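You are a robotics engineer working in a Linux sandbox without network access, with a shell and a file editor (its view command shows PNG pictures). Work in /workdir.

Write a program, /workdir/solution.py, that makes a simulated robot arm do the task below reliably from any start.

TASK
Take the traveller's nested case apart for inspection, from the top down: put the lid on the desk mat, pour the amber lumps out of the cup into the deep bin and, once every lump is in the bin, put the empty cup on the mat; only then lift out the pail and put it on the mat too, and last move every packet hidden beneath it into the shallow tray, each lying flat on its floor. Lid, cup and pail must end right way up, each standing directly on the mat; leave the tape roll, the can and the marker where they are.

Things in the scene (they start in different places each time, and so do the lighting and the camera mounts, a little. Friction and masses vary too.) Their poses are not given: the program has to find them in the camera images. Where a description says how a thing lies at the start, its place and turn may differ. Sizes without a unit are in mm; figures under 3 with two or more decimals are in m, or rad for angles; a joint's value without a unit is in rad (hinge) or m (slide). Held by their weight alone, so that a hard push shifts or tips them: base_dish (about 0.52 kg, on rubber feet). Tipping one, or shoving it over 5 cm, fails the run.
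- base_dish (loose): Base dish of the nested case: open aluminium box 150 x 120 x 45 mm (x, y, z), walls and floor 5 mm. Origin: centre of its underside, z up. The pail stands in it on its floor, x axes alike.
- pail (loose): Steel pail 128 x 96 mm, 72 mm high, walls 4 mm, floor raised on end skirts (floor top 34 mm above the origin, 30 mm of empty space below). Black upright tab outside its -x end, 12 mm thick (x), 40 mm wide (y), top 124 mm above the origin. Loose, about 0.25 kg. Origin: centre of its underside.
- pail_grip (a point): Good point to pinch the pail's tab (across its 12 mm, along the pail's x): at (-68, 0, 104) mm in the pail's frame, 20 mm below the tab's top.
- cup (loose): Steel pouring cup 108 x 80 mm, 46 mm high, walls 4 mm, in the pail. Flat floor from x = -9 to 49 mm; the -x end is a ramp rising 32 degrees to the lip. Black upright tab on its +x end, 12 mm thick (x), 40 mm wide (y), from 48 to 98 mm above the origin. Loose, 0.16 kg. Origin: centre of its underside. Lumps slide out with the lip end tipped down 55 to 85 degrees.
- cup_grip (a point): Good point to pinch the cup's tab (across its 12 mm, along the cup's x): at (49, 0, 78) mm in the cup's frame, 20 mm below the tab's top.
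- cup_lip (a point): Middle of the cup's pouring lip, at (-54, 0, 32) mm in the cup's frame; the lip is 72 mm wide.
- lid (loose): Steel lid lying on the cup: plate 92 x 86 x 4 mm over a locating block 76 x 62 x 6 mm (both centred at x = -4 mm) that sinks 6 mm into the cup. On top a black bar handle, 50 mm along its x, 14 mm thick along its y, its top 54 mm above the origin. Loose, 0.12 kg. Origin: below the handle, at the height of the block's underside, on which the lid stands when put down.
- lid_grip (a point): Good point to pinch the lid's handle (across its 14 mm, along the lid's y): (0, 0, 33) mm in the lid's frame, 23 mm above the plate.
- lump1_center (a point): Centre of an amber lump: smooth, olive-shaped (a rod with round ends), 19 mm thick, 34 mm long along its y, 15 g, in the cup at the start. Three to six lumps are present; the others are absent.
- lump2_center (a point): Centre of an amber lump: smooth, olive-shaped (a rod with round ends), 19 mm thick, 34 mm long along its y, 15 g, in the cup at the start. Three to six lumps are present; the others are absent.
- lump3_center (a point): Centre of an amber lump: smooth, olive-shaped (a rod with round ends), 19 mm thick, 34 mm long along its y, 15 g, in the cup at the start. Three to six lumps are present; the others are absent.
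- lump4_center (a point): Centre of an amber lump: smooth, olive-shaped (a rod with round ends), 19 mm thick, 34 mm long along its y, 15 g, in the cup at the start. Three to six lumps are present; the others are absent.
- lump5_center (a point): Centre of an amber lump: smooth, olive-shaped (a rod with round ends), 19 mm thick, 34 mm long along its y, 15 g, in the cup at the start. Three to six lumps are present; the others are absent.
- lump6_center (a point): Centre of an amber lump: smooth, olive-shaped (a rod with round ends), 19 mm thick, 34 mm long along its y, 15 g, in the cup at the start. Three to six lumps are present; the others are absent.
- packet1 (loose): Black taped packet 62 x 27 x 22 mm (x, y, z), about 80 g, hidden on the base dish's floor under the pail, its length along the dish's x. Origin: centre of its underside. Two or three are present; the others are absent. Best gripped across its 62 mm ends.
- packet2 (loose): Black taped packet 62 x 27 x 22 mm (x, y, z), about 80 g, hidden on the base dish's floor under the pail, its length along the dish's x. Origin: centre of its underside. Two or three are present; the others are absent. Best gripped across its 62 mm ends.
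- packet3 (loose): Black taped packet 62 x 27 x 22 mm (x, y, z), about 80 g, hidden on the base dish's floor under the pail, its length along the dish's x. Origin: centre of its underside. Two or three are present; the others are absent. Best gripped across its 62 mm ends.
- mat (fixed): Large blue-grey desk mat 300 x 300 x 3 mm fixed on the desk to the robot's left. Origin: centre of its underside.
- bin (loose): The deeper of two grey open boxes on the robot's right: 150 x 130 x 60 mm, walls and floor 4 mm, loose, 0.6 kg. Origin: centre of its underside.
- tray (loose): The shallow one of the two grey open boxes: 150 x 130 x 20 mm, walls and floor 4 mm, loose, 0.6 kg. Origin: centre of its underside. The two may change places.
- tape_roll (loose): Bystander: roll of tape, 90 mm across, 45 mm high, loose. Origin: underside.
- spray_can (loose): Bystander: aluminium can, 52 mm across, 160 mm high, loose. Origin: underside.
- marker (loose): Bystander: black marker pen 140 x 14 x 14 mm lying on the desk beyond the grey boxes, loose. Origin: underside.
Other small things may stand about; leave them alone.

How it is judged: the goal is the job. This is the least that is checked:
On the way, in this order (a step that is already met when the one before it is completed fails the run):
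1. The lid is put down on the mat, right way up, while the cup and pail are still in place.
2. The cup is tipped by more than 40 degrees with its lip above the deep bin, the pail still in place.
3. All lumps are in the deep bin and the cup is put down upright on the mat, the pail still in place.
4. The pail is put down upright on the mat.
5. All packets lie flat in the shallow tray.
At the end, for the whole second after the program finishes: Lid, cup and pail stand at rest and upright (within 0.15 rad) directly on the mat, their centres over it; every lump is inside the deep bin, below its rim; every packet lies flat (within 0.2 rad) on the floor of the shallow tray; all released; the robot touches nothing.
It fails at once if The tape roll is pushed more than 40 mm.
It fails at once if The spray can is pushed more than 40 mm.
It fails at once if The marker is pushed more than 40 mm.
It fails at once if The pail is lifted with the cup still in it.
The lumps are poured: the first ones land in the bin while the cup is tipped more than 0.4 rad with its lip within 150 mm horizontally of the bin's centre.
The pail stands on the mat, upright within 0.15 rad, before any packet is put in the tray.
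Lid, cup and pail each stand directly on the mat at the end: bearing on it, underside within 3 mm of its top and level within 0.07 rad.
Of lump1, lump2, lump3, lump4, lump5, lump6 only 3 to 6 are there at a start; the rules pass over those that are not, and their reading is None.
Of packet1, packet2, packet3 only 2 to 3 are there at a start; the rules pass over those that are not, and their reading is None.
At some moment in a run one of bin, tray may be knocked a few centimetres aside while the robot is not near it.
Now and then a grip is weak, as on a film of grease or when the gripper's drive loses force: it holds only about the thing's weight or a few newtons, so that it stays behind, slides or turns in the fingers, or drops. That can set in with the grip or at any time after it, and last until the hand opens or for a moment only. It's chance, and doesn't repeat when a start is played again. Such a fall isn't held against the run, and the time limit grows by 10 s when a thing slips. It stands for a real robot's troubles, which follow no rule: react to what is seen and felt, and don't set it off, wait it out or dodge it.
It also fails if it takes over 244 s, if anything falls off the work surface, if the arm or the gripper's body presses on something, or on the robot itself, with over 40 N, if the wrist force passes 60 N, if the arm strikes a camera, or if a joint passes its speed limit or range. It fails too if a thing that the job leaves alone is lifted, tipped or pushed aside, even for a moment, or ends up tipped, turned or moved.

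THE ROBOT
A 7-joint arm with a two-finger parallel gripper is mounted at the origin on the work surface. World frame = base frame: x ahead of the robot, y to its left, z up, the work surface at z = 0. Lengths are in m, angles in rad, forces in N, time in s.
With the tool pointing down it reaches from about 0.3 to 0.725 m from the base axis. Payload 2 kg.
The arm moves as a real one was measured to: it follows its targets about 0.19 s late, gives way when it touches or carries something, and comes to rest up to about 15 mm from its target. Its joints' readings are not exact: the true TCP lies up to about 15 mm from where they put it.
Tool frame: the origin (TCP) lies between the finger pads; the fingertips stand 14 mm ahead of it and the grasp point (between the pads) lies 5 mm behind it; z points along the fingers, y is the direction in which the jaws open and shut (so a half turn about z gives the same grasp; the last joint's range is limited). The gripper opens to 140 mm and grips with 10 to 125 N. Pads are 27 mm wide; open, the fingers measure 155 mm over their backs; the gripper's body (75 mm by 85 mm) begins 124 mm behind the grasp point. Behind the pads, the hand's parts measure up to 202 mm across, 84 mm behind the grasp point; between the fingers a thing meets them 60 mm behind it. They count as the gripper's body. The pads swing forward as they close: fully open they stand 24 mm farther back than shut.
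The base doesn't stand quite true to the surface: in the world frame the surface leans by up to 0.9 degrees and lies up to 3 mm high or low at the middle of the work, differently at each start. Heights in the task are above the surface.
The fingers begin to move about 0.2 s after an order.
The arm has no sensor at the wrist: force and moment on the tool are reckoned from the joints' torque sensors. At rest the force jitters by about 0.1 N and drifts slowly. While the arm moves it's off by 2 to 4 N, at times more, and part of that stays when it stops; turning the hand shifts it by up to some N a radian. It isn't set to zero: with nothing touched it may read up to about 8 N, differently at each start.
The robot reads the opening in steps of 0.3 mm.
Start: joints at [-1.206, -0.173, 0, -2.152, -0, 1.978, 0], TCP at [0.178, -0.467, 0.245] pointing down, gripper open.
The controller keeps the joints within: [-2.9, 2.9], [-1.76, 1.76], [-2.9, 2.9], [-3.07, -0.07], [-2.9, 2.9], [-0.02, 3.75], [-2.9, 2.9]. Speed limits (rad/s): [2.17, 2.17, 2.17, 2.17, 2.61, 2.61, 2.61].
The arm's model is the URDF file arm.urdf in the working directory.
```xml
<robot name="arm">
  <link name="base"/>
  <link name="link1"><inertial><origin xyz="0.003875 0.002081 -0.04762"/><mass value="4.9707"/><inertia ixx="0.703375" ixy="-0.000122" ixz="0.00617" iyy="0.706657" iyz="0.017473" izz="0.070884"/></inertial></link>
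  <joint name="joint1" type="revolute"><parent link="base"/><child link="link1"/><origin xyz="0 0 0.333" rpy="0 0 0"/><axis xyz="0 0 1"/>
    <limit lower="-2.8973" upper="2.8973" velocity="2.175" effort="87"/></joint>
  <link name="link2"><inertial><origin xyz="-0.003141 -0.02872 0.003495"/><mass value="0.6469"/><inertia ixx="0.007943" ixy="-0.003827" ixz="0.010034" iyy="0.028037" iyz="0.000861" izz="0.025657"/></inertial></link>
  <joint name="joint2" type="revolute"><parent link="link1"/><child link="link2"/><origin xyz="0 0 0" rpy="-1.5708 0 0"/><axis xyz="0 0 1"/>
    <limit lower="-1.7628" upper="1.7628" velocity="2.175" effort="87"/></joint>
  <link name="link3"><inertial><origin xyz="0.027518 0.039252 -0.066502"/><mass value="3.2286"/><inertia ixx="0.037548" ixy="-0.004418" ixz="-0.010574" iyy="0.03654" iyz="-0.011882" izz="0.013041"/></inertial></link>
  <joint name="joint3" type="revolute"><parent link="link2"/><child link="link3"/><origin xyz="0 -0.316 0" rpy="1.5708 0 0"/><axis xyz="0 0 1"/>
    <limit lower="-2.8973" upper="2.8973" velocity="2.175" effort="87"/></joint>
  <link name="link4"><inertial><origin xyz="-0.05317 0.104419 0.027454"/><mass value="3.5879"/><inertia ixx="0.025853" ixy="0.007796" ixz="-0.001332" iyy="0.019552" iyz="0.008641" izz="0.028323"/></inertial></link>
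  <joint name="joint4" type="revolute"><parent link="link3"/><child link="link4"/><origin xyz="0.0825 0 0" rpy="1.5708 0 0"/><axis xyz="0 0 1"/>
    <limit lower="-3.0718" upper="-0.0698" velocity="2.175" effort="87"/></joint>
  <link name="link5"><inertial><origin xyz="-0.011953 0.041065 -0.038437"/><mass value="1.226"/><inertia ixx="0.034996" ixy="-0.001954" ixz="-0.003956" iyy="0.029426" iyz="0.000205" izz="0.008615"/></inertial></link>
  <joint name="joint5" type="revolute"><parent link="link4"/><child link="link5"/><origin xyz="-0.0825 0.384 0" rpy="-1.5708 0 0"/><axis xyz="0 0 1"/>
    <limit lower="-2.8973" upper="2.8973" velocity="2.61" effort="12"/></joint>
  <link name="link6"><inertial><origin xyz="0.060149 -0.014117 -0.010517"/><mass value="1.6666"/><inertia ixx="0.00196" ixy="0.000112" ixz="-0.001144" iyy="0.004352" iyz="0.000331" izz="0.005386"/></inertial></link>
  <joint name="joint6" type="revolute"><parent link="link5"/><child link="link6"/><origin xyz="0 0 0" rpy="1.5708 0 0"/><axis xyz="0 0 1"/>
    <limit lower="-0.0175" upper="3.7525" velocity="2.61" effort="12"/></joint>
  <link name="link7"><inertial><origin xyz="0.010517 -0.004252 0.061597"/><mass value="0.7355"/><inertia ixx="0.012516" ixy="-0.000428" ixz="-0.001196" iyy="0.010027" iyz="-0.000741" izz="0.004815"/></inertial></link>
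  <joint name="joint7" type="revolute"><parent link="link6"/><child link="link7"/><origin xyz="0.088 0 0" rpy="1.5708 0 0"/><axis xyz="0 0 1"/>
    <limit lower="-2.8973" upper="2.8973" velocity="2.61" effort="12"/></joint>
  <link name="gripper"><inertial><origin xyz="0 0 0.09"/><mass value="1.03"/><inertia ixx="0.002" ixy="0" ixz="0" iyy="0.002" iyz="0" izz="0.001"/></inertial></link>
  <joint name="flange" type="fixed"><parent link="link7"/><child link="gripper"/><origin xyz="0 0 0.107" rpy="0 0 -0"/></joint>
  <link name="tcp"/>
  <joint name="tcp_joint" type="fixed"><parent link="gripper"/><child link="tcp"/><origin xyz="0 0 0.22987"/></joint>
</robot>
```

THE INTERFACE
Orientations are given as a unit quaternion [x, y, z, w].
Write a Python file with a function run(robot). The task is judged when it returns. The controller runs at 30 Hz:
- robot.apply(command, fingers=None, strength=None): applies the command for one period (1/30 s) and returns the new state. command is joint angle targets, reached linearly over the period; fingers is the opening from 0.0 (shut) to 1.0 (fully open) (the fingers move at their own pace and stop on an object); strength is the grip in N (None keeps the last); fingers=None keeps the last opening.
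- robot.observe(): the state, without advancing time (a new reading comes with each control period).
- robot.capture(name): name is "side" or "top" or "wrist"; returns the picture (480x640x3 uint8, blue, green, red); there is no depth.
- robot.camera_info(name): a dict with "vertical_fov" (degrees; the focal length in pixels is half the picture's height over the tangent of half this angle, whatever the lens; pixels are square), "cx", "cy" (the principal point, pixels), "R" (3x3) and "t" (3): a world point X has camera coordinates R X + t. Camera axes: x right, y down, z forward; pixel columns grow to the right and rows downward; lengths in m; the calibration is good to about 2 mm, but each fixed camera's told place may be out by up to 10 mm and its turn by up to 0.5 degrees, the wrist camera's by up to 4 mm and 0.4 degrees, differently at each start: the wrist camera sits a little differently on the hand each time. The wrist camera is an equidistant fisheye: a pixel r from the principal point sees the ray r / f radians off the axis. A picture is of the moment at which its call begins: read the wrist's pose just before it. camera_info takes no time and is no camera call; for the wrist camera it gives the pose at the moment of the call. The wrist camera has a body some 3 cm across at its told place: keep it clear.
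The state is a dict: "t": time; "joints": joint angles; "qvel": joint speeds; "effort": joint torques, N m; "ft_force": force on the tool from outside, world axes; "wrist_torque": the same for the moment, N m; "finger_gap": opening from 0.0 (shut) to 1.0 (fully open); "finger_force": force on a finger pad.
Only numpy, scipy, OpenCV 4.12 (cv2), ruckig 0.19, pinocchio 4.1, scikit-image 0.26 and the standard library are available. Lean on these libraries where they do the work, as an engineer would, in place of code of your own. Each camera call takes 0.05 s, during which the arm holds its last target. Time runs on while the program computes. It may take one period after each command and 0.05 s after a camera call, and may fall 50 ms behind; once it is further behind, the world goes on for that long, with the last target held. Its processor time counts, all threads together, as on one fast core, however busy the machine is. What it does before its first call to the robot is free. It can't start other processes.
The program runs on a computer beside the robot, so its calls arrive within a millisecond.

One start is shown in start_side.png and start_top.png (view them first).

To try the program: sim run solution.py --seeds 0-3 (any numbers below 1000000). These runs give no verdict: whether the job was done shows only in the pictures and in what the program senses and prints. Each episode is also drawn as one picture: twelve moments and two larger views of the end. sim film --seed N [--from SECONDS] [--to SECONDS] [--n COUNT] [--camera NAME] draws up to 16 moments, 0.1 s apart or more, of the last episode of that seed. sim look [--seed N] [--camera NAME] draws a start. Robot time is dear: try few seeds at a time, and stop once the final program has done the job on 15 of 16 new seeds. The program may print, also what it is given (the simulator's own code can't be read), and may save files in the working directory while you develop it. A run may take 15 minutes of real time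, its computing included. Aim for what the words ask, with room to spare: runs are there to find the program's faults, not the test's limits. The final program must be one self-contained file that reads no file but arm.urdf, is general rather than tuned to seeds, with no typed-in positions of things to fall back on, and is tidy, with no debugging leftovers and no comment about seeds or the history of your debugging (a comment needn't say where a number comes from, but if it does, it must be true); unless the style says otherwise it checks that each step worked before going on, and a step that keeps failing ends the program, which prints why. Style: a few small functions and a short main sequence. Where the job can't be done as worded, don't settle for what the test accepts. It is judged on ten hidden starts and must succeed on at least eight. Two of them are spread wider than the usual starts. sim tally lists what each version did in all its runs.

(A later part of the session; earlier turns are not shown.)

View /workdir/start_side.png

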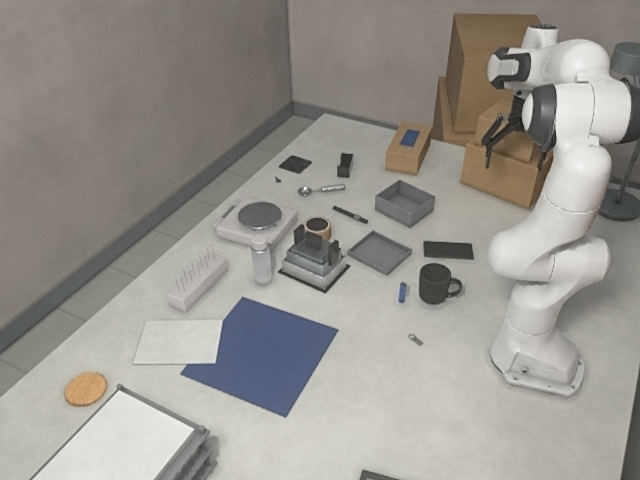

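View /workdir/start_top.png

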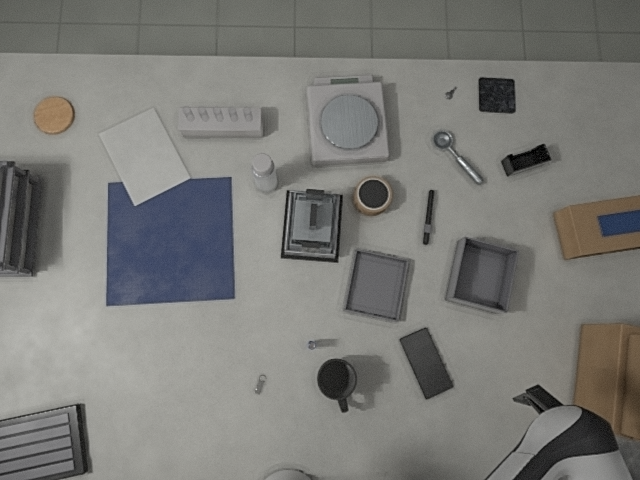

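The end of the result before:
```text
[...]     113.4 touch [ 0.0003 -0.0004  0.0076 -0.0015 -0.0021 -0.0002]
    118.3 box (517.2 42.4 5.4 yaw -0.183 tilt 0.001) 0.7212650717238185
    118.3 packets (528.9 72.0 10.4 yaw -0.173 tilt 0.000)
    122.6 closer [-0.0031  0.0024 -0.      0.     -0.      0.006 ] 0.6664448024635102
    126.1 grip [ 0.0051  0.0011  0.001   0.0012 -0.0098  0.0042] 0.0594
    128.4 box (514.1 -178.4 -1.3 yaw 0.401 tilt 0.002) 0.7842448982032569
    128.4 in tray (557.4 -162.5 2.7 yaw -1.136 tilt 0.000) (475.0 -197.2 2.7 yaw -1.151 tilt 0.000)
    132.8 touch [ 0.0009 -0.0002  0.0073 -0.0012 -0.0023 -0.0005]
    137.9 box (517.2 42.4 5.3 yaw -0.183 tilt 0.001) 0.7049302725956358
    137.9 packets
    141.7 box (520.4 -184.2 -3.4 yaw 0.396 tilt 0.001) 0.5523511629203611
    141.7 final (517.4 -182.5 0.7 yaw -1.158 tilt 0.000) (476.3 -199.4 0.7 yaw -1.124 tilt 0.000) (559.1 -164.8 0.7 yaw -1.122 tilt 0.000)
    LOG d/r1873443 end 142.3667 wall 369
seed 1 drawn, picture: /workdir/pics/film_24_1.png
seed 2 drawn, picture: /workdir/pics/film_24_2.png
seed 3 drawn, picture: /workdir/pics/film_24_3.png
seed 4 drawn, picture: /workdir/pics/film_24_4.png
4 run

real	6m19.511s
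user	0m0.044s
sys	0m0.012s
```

View /workdir/d/r1868025.jpg

View /workdir/pics/film_24_3.png

```bash
cd /workdir; cat > tr.py <<'E'
exec(open('ld.py').read())
L=pickle.load(open('d/%s.pkl'%sys.argv[1],'rb'));a,b=map(float,sys.argv[2:4]);st=int(sys.argv[4]) if len(sys.argv)>4 else 1
for q,f,s in [x for x in L['states'] if a<x[2]['t']<b][::st]:
    print('%.2f'%s['t'],(forward(q)[:3,3]*1000).round(1),(forward(s['joints'])[:3,3]*1000).round(1),(1000*(s['joints']-q)).round(0),s['ft_force'].round(1),'%.1f %.1f'%(s['finger_gap']*140,s['finger_force']))
E
python tr.py r1855118 13.3 18 2
```

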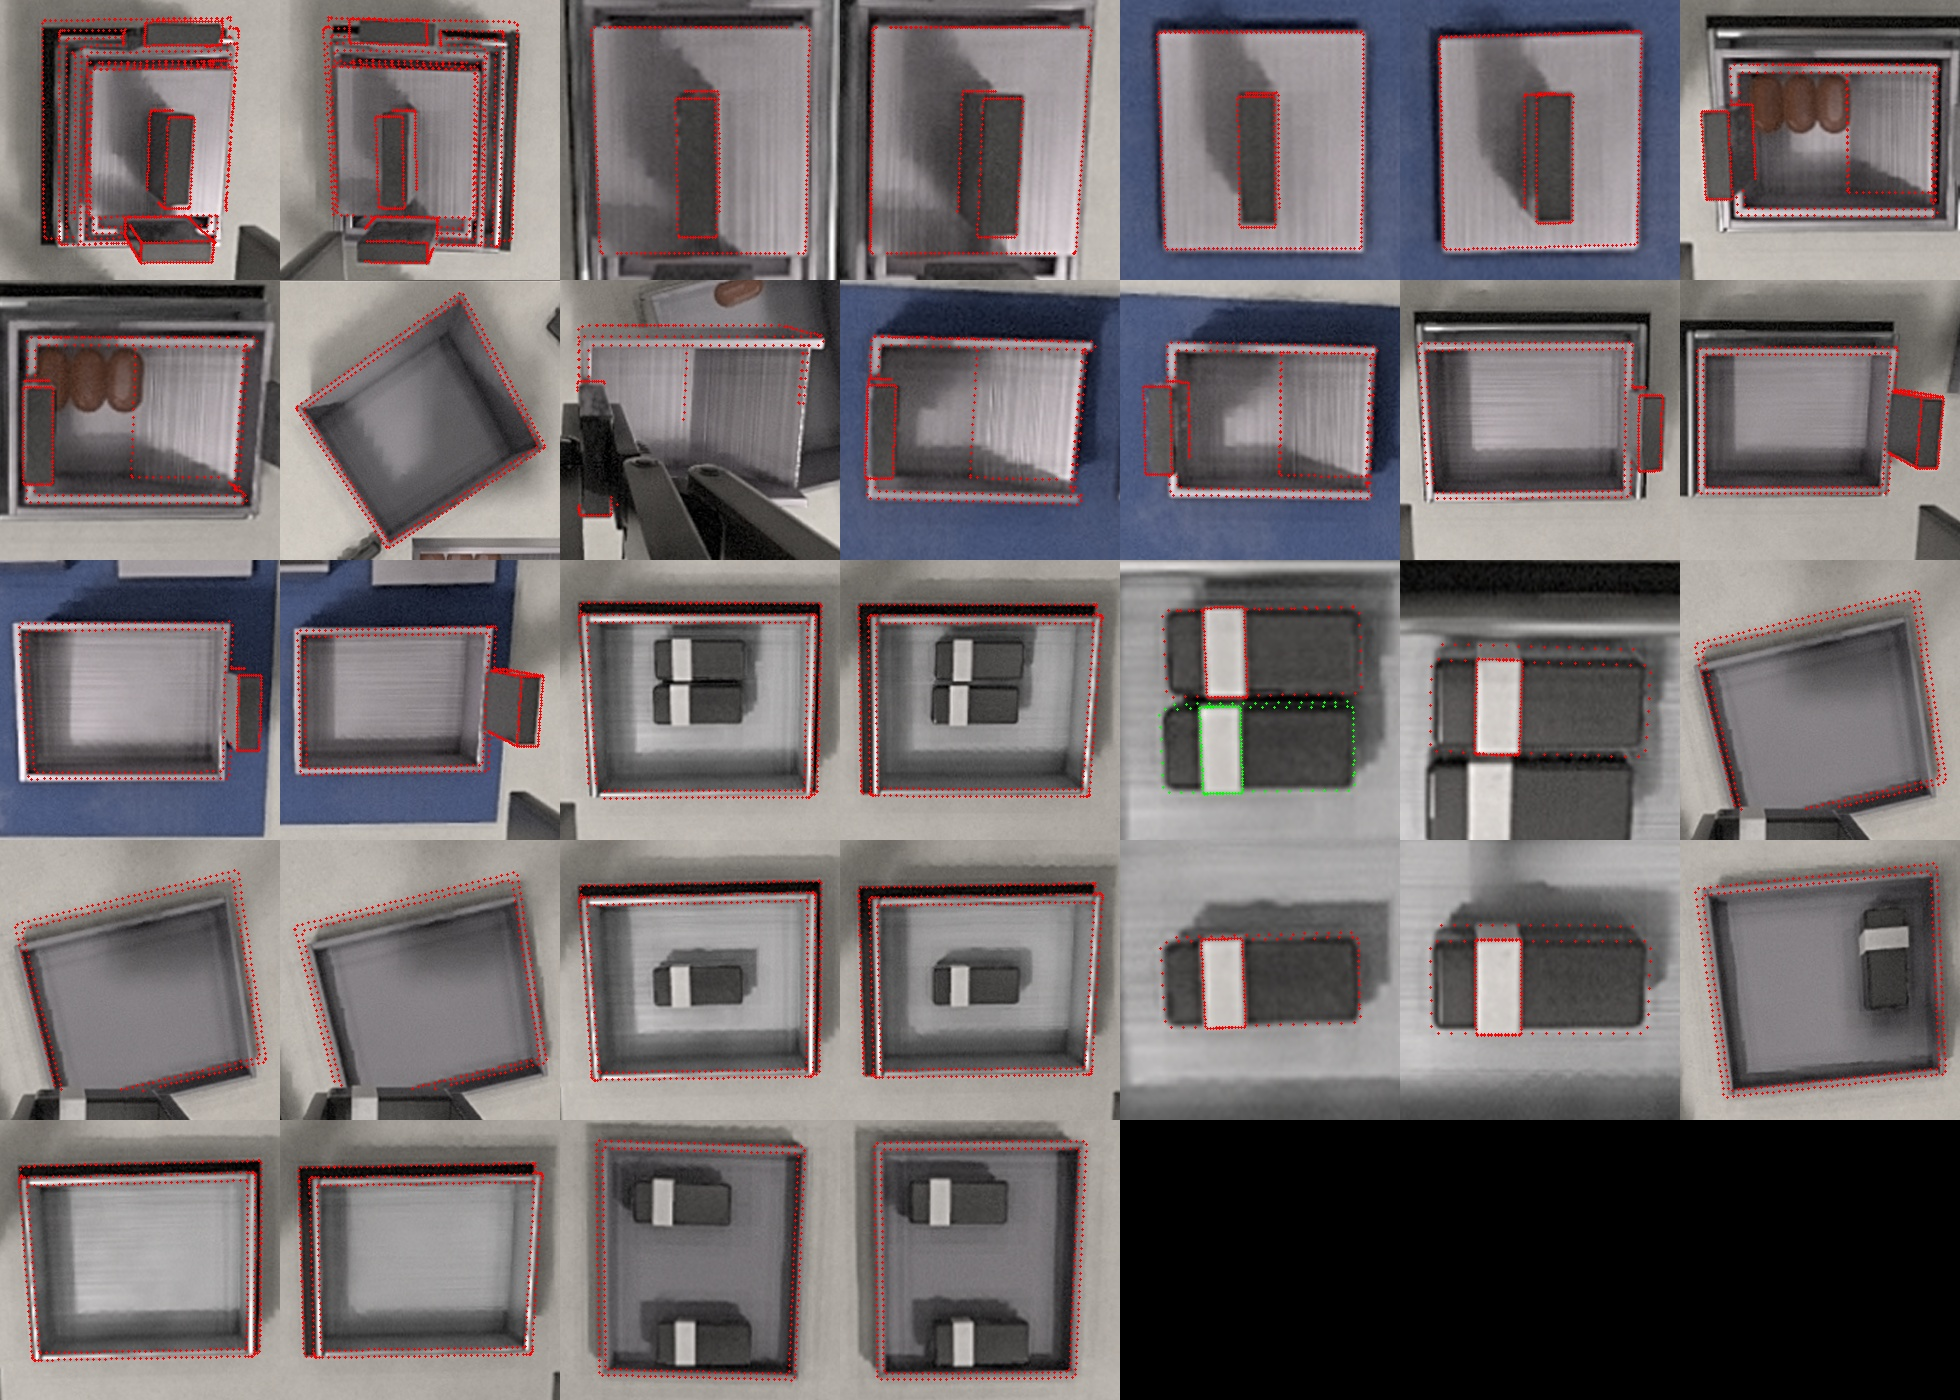

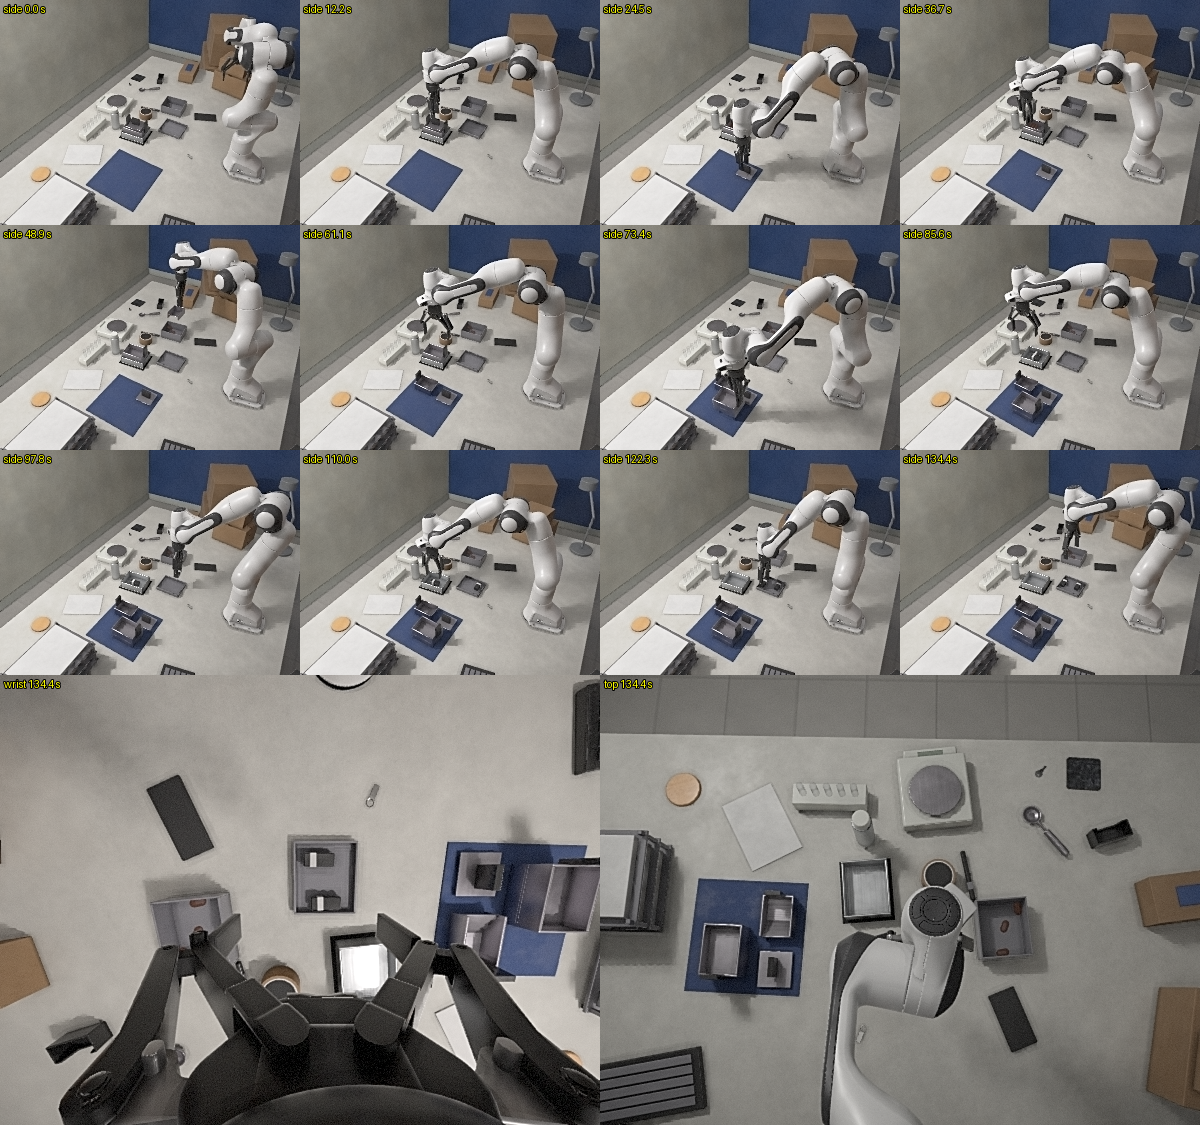

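```text
13.32 [616.7  57.9 162.9] [621.2  59.2 158. ] [  2.  34.  -1.  39.   0. -22. -18.] [-0.   6.   1.2] 45.9 0.0
13.38 [616.1  57.8 163.1] [621.2  59.1 158.4] [  2.  35.  -1.  41.  -0. -23. -17.] [0.3 5.6 1.2] 45.9 0.0
13.45 [615.5  57.7 163.2] [621.   59.  158.9] [  2.  35.  -1.  43.  -0. -23. -16.] [0.6 5.8 1.4] 45.9 0.0
13.52 [614.9  57.7 163.2] [620.7  58.9 159.2] [  2.  35.  -1.  43.  -0. -23. -16.] [1.  6.1 1.3] 45.9 0.0
13.58 [614.4  57.7 163.1] [620.2  58.9 159.4] [  2.  35.  -1.  43.  -0. -24. -15.] [1.3 5.9 1. ] 45.9 0.0
13.65 [614.   57.6 163. ] [619.6  58.8 159.6] [  2.  34.  -1.  42.  -0. -24. -15.] [1.8 5.9 0.8] 45.9 0.0
13.72 [613.7  57.6 162.9] [619.   58.7 159.6] [  2.  33.  -1.  41.  -0. -24. -14.] [1.8 6.1 0.8] 45.9 0.0
13.78 [613.7  57.6 162.5] [618.4  58.7 159.6] [  2.  31.  -1.  39.  -0. -24. -14.] [2.3 6.2 0.3] 45.9 0.0
13.85 [613.7  57.6 161.4] [618.   58.6 159.5] [  2.  28.  -1.  39.  -0. -26. -14.] [2.5 6.5 0.4] 45.9 0.0
13.92 [613.7  57.6 159.7] [617.7  58.6 159.3] [  2.  26.  -1.  40.  -0. -29. -14.] [2.3 6.5 0.3] 45.9 0.0
13.98 [613.7  57.6 157.3] [617.5  58.6 158.8] [  2.  23.  -1.  41.  -0. -32. -14.] [2.4 6.5 0.8] 45.9 0.0
14.05 [613.7  57.6 154.4] [617.4  58.6 157.9] [  2.  20.  -1.  42.  -0. -36. -14.] [2.5 6.4 1.4] 45.9 0.0
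14.12 [613.7  57.6 151. ] [617.1  58.6 156.6] [  2.  17.  -1.  43.  -0. -40. -14.] [2.3 6.5 1.5] 45.9 0.0
14.18 [613.7  57.6 147.2] [616.7  58.5 154.8] [  2.  13.  -1.  42.  -0. -43. -14.] [2.7 6.4 1.8] 45.9 0.0
14.25 [613.7  57.6 143.1] [616.1  58.5 152.5] [  2.   8.  -1.  41.  -0. -45. -14.] [2.7 6.4 2.3] 45.9 0.0
14.32 [613.7  57.6 138.9] [615.3  58.4 149.9] [  2.   4.  -1.  38.  -0. -47. -14.] [1.7 6.4 1.6] 45.9 0.0
14.38 [613.7  57.6 134.7] [614.5  58.3 147. ] [  2.  -1.  -1.  35.  -0. -48. -14.] [1.  6.  1.2] 45.9 0.0
14.45 [613.7  57.6 130.5] [613.7  58.2 143.8] [  2.  -6.  -1.  31.  -0. -48. -14.] [0.7 6.3 0.7] 45.9 0.0
14.52 [613.7  57.6 126.6] [613.   58.2 140.3] [  2.  -9.  -1.  28.  -0. -47. -14.] [0.6 6.2 0.8] 45.9 0.0
14.58 [613.7  57.6 123. ] [612.5  58.1 136.4] [  2. -10.  -1.  25.  -0. -46. -14.] [1.5 6.6 0.7] 45.9 0.0
14.65 [613.7  57.6 119.8] [612.2  58.1 132.4] [  2. -10.  -1.  22.  -0. -43. -14.] [1.3 6.8 0.8] 45.9 0.0
14.72 [613.7  57.6 117.1] [612.1  58.1 128.4] [  2.  -9.  -1.  20.  -0. -40. -14.] [2.  6.3 1.1] 45.9 0.0
14.78 [613.7  57.6 115.1] [611.9  58.1 124.6] [  2.  -8.  -1.  18.  -0. -37. -14.] [1.6 5.9 0.7] 45.9 0.0
14.85 [613.7  57.6 113.7] [611.9  58.1 121.2] [  2.  -5.  -1.  16.  -0. -33. -14.] [1.7 6.8 0.6] 45.9 0.0
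14.92 [613.7  57.6 112.9] [611.8  58.1 118.3] [  2.  -2.  -1.  15.  -0. -29. -14.] [0.8 7.3 0.7] 45.9 0.0
14.98 [613.7  57.6 112.9] [611.9  58.1 116.2] [  2.   1.  -1.  13.  -0. -25. -14.] [1.2 6.2 0.7] 45.9 0.0
15.05 [613.7  57.6 112.9] [611.9  58.1 114.8] [  2.   3.  -1.  12.  -0. -22. -14.] [0.8 6.1 0.4] 45.9 0.0
15.12 [613.7  57.6 112.9] [611.9  58.1 114.1] [  2.   4.  -1.  12.  -0. -21. -14.] [0.8 5.3 0.9] 45.9 0.0
15.18 [613.7  57.6 112.9] [612.   58.1 114. ] [  2.   4.  -1.  12.  -0. -20. -14.] [0.8 5.4 1. ] 45.9 0.0
15.25 [613.7  57.6 112.9] [612.1  58.1 114. ] [  2.   4.  -1.  12.  -0. -20. -14.] [0.9 5.4 0.6] 45.9 0.0
15.32 [614.9  57.8 111.8] [612.1  58.1 114. ] [  2.  -1.  -1.   7.  -0. -19. -14.] [0.8 5.5 0.6] 45.9 0.0
15.38 [616.1  57.9 110.8] [612.2  58.1 114. ] [  2.  -7.  -1.   2.  -0. -19. -14.] [0.8 5.4 0.7] 45.9 0.0
15.45 [617.2  58.  109.8] [612.2  58.1 114. ] [  2. -12.  -1.  -3.  -1. -18. -13.] [0.8 5.3 0.9] 45.9 0.0
15.52 [618.4  58.2 108.8] [612.2  58.1 113.6] [  2. -16.  -1.  -8.  -1. -16. -13.] [0.7 5.2 0.7] 45.9 0.0
15.58 [619.6  58.3 107.9] [612.3  58.1 112.8] [  2. -20.  -1. -14.  -1. -14. -12.] [0.6 5.  0.4] 45.9 0.0
15.65 [620.7  58.5 107.2] [612.3  58.1 111.6] [  2. -23.  -1. -19.  -1. -12. -12.] [0.4 4.9 0.1] 45.9 0.0
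15.72 [621.8  58.6 106.7] [612.4  58.1 110.3] [  2. -24.  -1. -24.  -1.  -9. -12.] [0.3 5.1 0.2] 45.9 0.0
15.78 [623.   58.7 106.5] [612.4  58.1 108.9] [  2. -26.  -1. -29.  -1.  -5. -11.] [-0.   5.5 -0.3] 45.9 0.0
15.85 [624.1  58.9 106.5] [612.5  58.1 107.7] [  2. -26.  -1. -33.  -1.  -2. -11.] [-0.5  5.5 -0.3] 45.9 0.0
15.92 [625.2  59.  106.8] [613.1  58.2 107. ] [  2. -26.  -1. -36.  -1.   0. -10.] [-1.   5.7 -0.6] 45.9 0.0
15.98 [626.1  59.1 107.2] [614.2  58.3 106.7] [  2. -25.  -1. -37.  -1.   2. -10.] [-1.6  5.2 -0.7] 45.9 0.0
16.05 [626.8  59.2 107.7] [615.6  58.4 106.7] [  2. -24.  -1. -36.  -1.   4. -10.] [-2.2  5.  -0.5] 45.9 0.0
16.12 [627.2  59.3 108.1] [617.1  58.6 107. ] [  2. -22.  -1. -35.  -1.   7.  -9.] [-1.8  4.4 -0.7] 45.9 0.0
16.18 [627.3  59.3 108.5] [618.6  58.7 107.3] [  2. -20.  -1. -33.  -1.   9.  -9.] [-2.3  4.5 -0.9] 45.9 0.0
16.25 [627.1  59.3 108.8] [619.8  58.8 107.7] [  2. -18.  -1. -30.  -1.  11.  -8.] [-2.3  4.6 -0.8] 45.9 0.0
16.32 [626.7  59.3 109. ] [620.8  58.9 108.1] [  2. -17.  -1. -28.  -1.  13.  -8.] [-2.   5.  -0.9] 45.9 0.0
16.38 [626.1  59.3 109.1] [621.5  59.  108.3] [  2. -15.  -1. -27.  -1.  15.  -8.] [-2.1  4.3 -1.1] 45.9 0.0
16.45 [625.4  59.2 109.3] [621.9  59.  108.5] [  2. -14.  -1. -25.  -1.  18.  -7.] [-2.   4.4 -0.9] 45.9 0.0
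16.52 [624.6  59.2 109.3] [622.   59.  108.5] [  2. -13.  -1. -24.  -2.  20.  -7.] [-2.2  4.4 -1. ] 45.9 0.0
16.58 [623.8  59.1 109.4] [622.   59.  108.5] [  2. -13.  -1. -24.  -2.  22.  -6.] [-2.3  4.4 -1. ] 45.9 0.0
16.65 [623.8  59.1 109.4] [622.   59.  108.5] [  2. -13.  -1. -24.  -2.  22.  -6.] [-2.3  4.5 -1. ] 45.9 0.0
16.72 [623.8  59.1 109.4] [622.   59.  108.5] [  2. -13.  -1. -24.  -2.  22.  -6.] [-2.3  4.5 -0.9] 45.9 0.0
16.78 [623.8  59.1 109.4] [622.   59.  108.5] [  2. -13.  -1. -24.  -2.  22.  -6.] [-2.4  4.4 -0.9] 45.9 0.0
16.85 [623.8  59.1 109.4] [622.   59.  108.5] [  2. -13.  -1. -24.  -2.  22.  -6.] [-2.4  4.5 -1. ] 32.0 0.0
16.92 [623.8  59.1 109.4] [622.1  59.  108.5] [  2. -13.  -1. -24.  -2.  22.  -6.] [-1.7  4.7 -0.6] 15.2 0.0
16.98 [623.8  59.1 109.4] [622.8  58.9 109.1] [  1. -12.  -1. -22.  -2.  22.  -6.] [-2.4  3.8 -1.6] 12.5 59.0
17.05 [623.8  59.1 109.4] [622.7  58.9 108.9] [  1. -12.  -1. -22.  -2.  22.  -6.] [-2.4  4.1  0.5] 12.5 59.3
17.12 [623.8  59.1 110.5] [622.7  58.9 108.9] [  1. -11.  -1. -23.  -2.  24.  -6.] [-2.5  4.1  0.9] 12.5 59.6
17.18 [623.8  59.1 113.8] [622.8  58.9 109. ] [  1.  -6.  -1. -26.  -2.  31.  -6.] [-2.1  4.8 -0.4] 13.2 32.7
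17.25 [623.8  59.1 119.2] [622.9  58.9 109. ] [  1.   0.  -1. -31.  -2.  43.  -6.] [-2.4  4.6 -1. ] 13.9 3.8
17.32 [623.8  59.1 126.2] [623.   58.9 109.5] [  1.   8.  -1. -37.  -2.  56.  -6.] [-2.1  4.5 -1.8] 13.9 2.4
17.38 [623.8  59.1 134.6] [623.3  58.9 111. ] [  1.  18.  -1. -41.  -2.  69.  -6.] [-1.5  4.5 -2.9] 13.9 2.3
17.45 [623.8  59.1 143.8] [624.1  59.  114.1] [  1.  27.  -1. -43.  -2.  79.  -6.] [-1.1  5.1 -2.9] 13.9 2.1
17.52 [623.8  59.1 153.5] [625.1  59.1 119.1] [  1.  35.  -1. -43.  -2.  86.  -6.] [-0.   4.5 -3.2] 13.9 1.9
17.58 [623.8  59.1 163. ] [626.1  59.2 126.2] [  1.  40.  -1. -43.  -1.  89.  -7.] [ 0.6  5.5 -3.2] 13.9 1.6
17.65 [623.8  59.1 171.8] [626.9  59.3 135. ] [  1.  40.  -1. -42.  -1.  88.  -7.] [ 0.2  5.  -3.5] 13.9 2.0
17.72 [623.8  59.1 179.6] [627.5  59.4 145. ] [  1.  37.  -1. -40.  -1.  84.  -7.] [ 0.8  6.9 -3.6] 13.9 2.3
17.78 [623.8  59.1 185.8] [627.9  59.4 155.4] [  1.  32.  -1. -37.  -1.  77.  -7.] [ 1.4  8.4 -2. ] 5.6 0.0
17.85 [623.8  59.1 185.8] [628.1  59.4 165.4] [  1.  22.  -1. -25.  -1.  56.  -7.] [ 2.3  7.3 -1.1] 0.0 0.0
17.92 [623.8  59.1 185.8] [628.2  59.4 174. ] [  1.  13.  -1. -16.  -1.  40.  -7.] [ 1.7  6.5 -0.6] 0.0 0.0
17.98 [623.8  59.1 185.8] [628.3  59.4 179.8] [  1.   6.  -1. -10.  -1.  30.  -7.] [-0.1  6.1 -1.1] 0.0 0.0
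```

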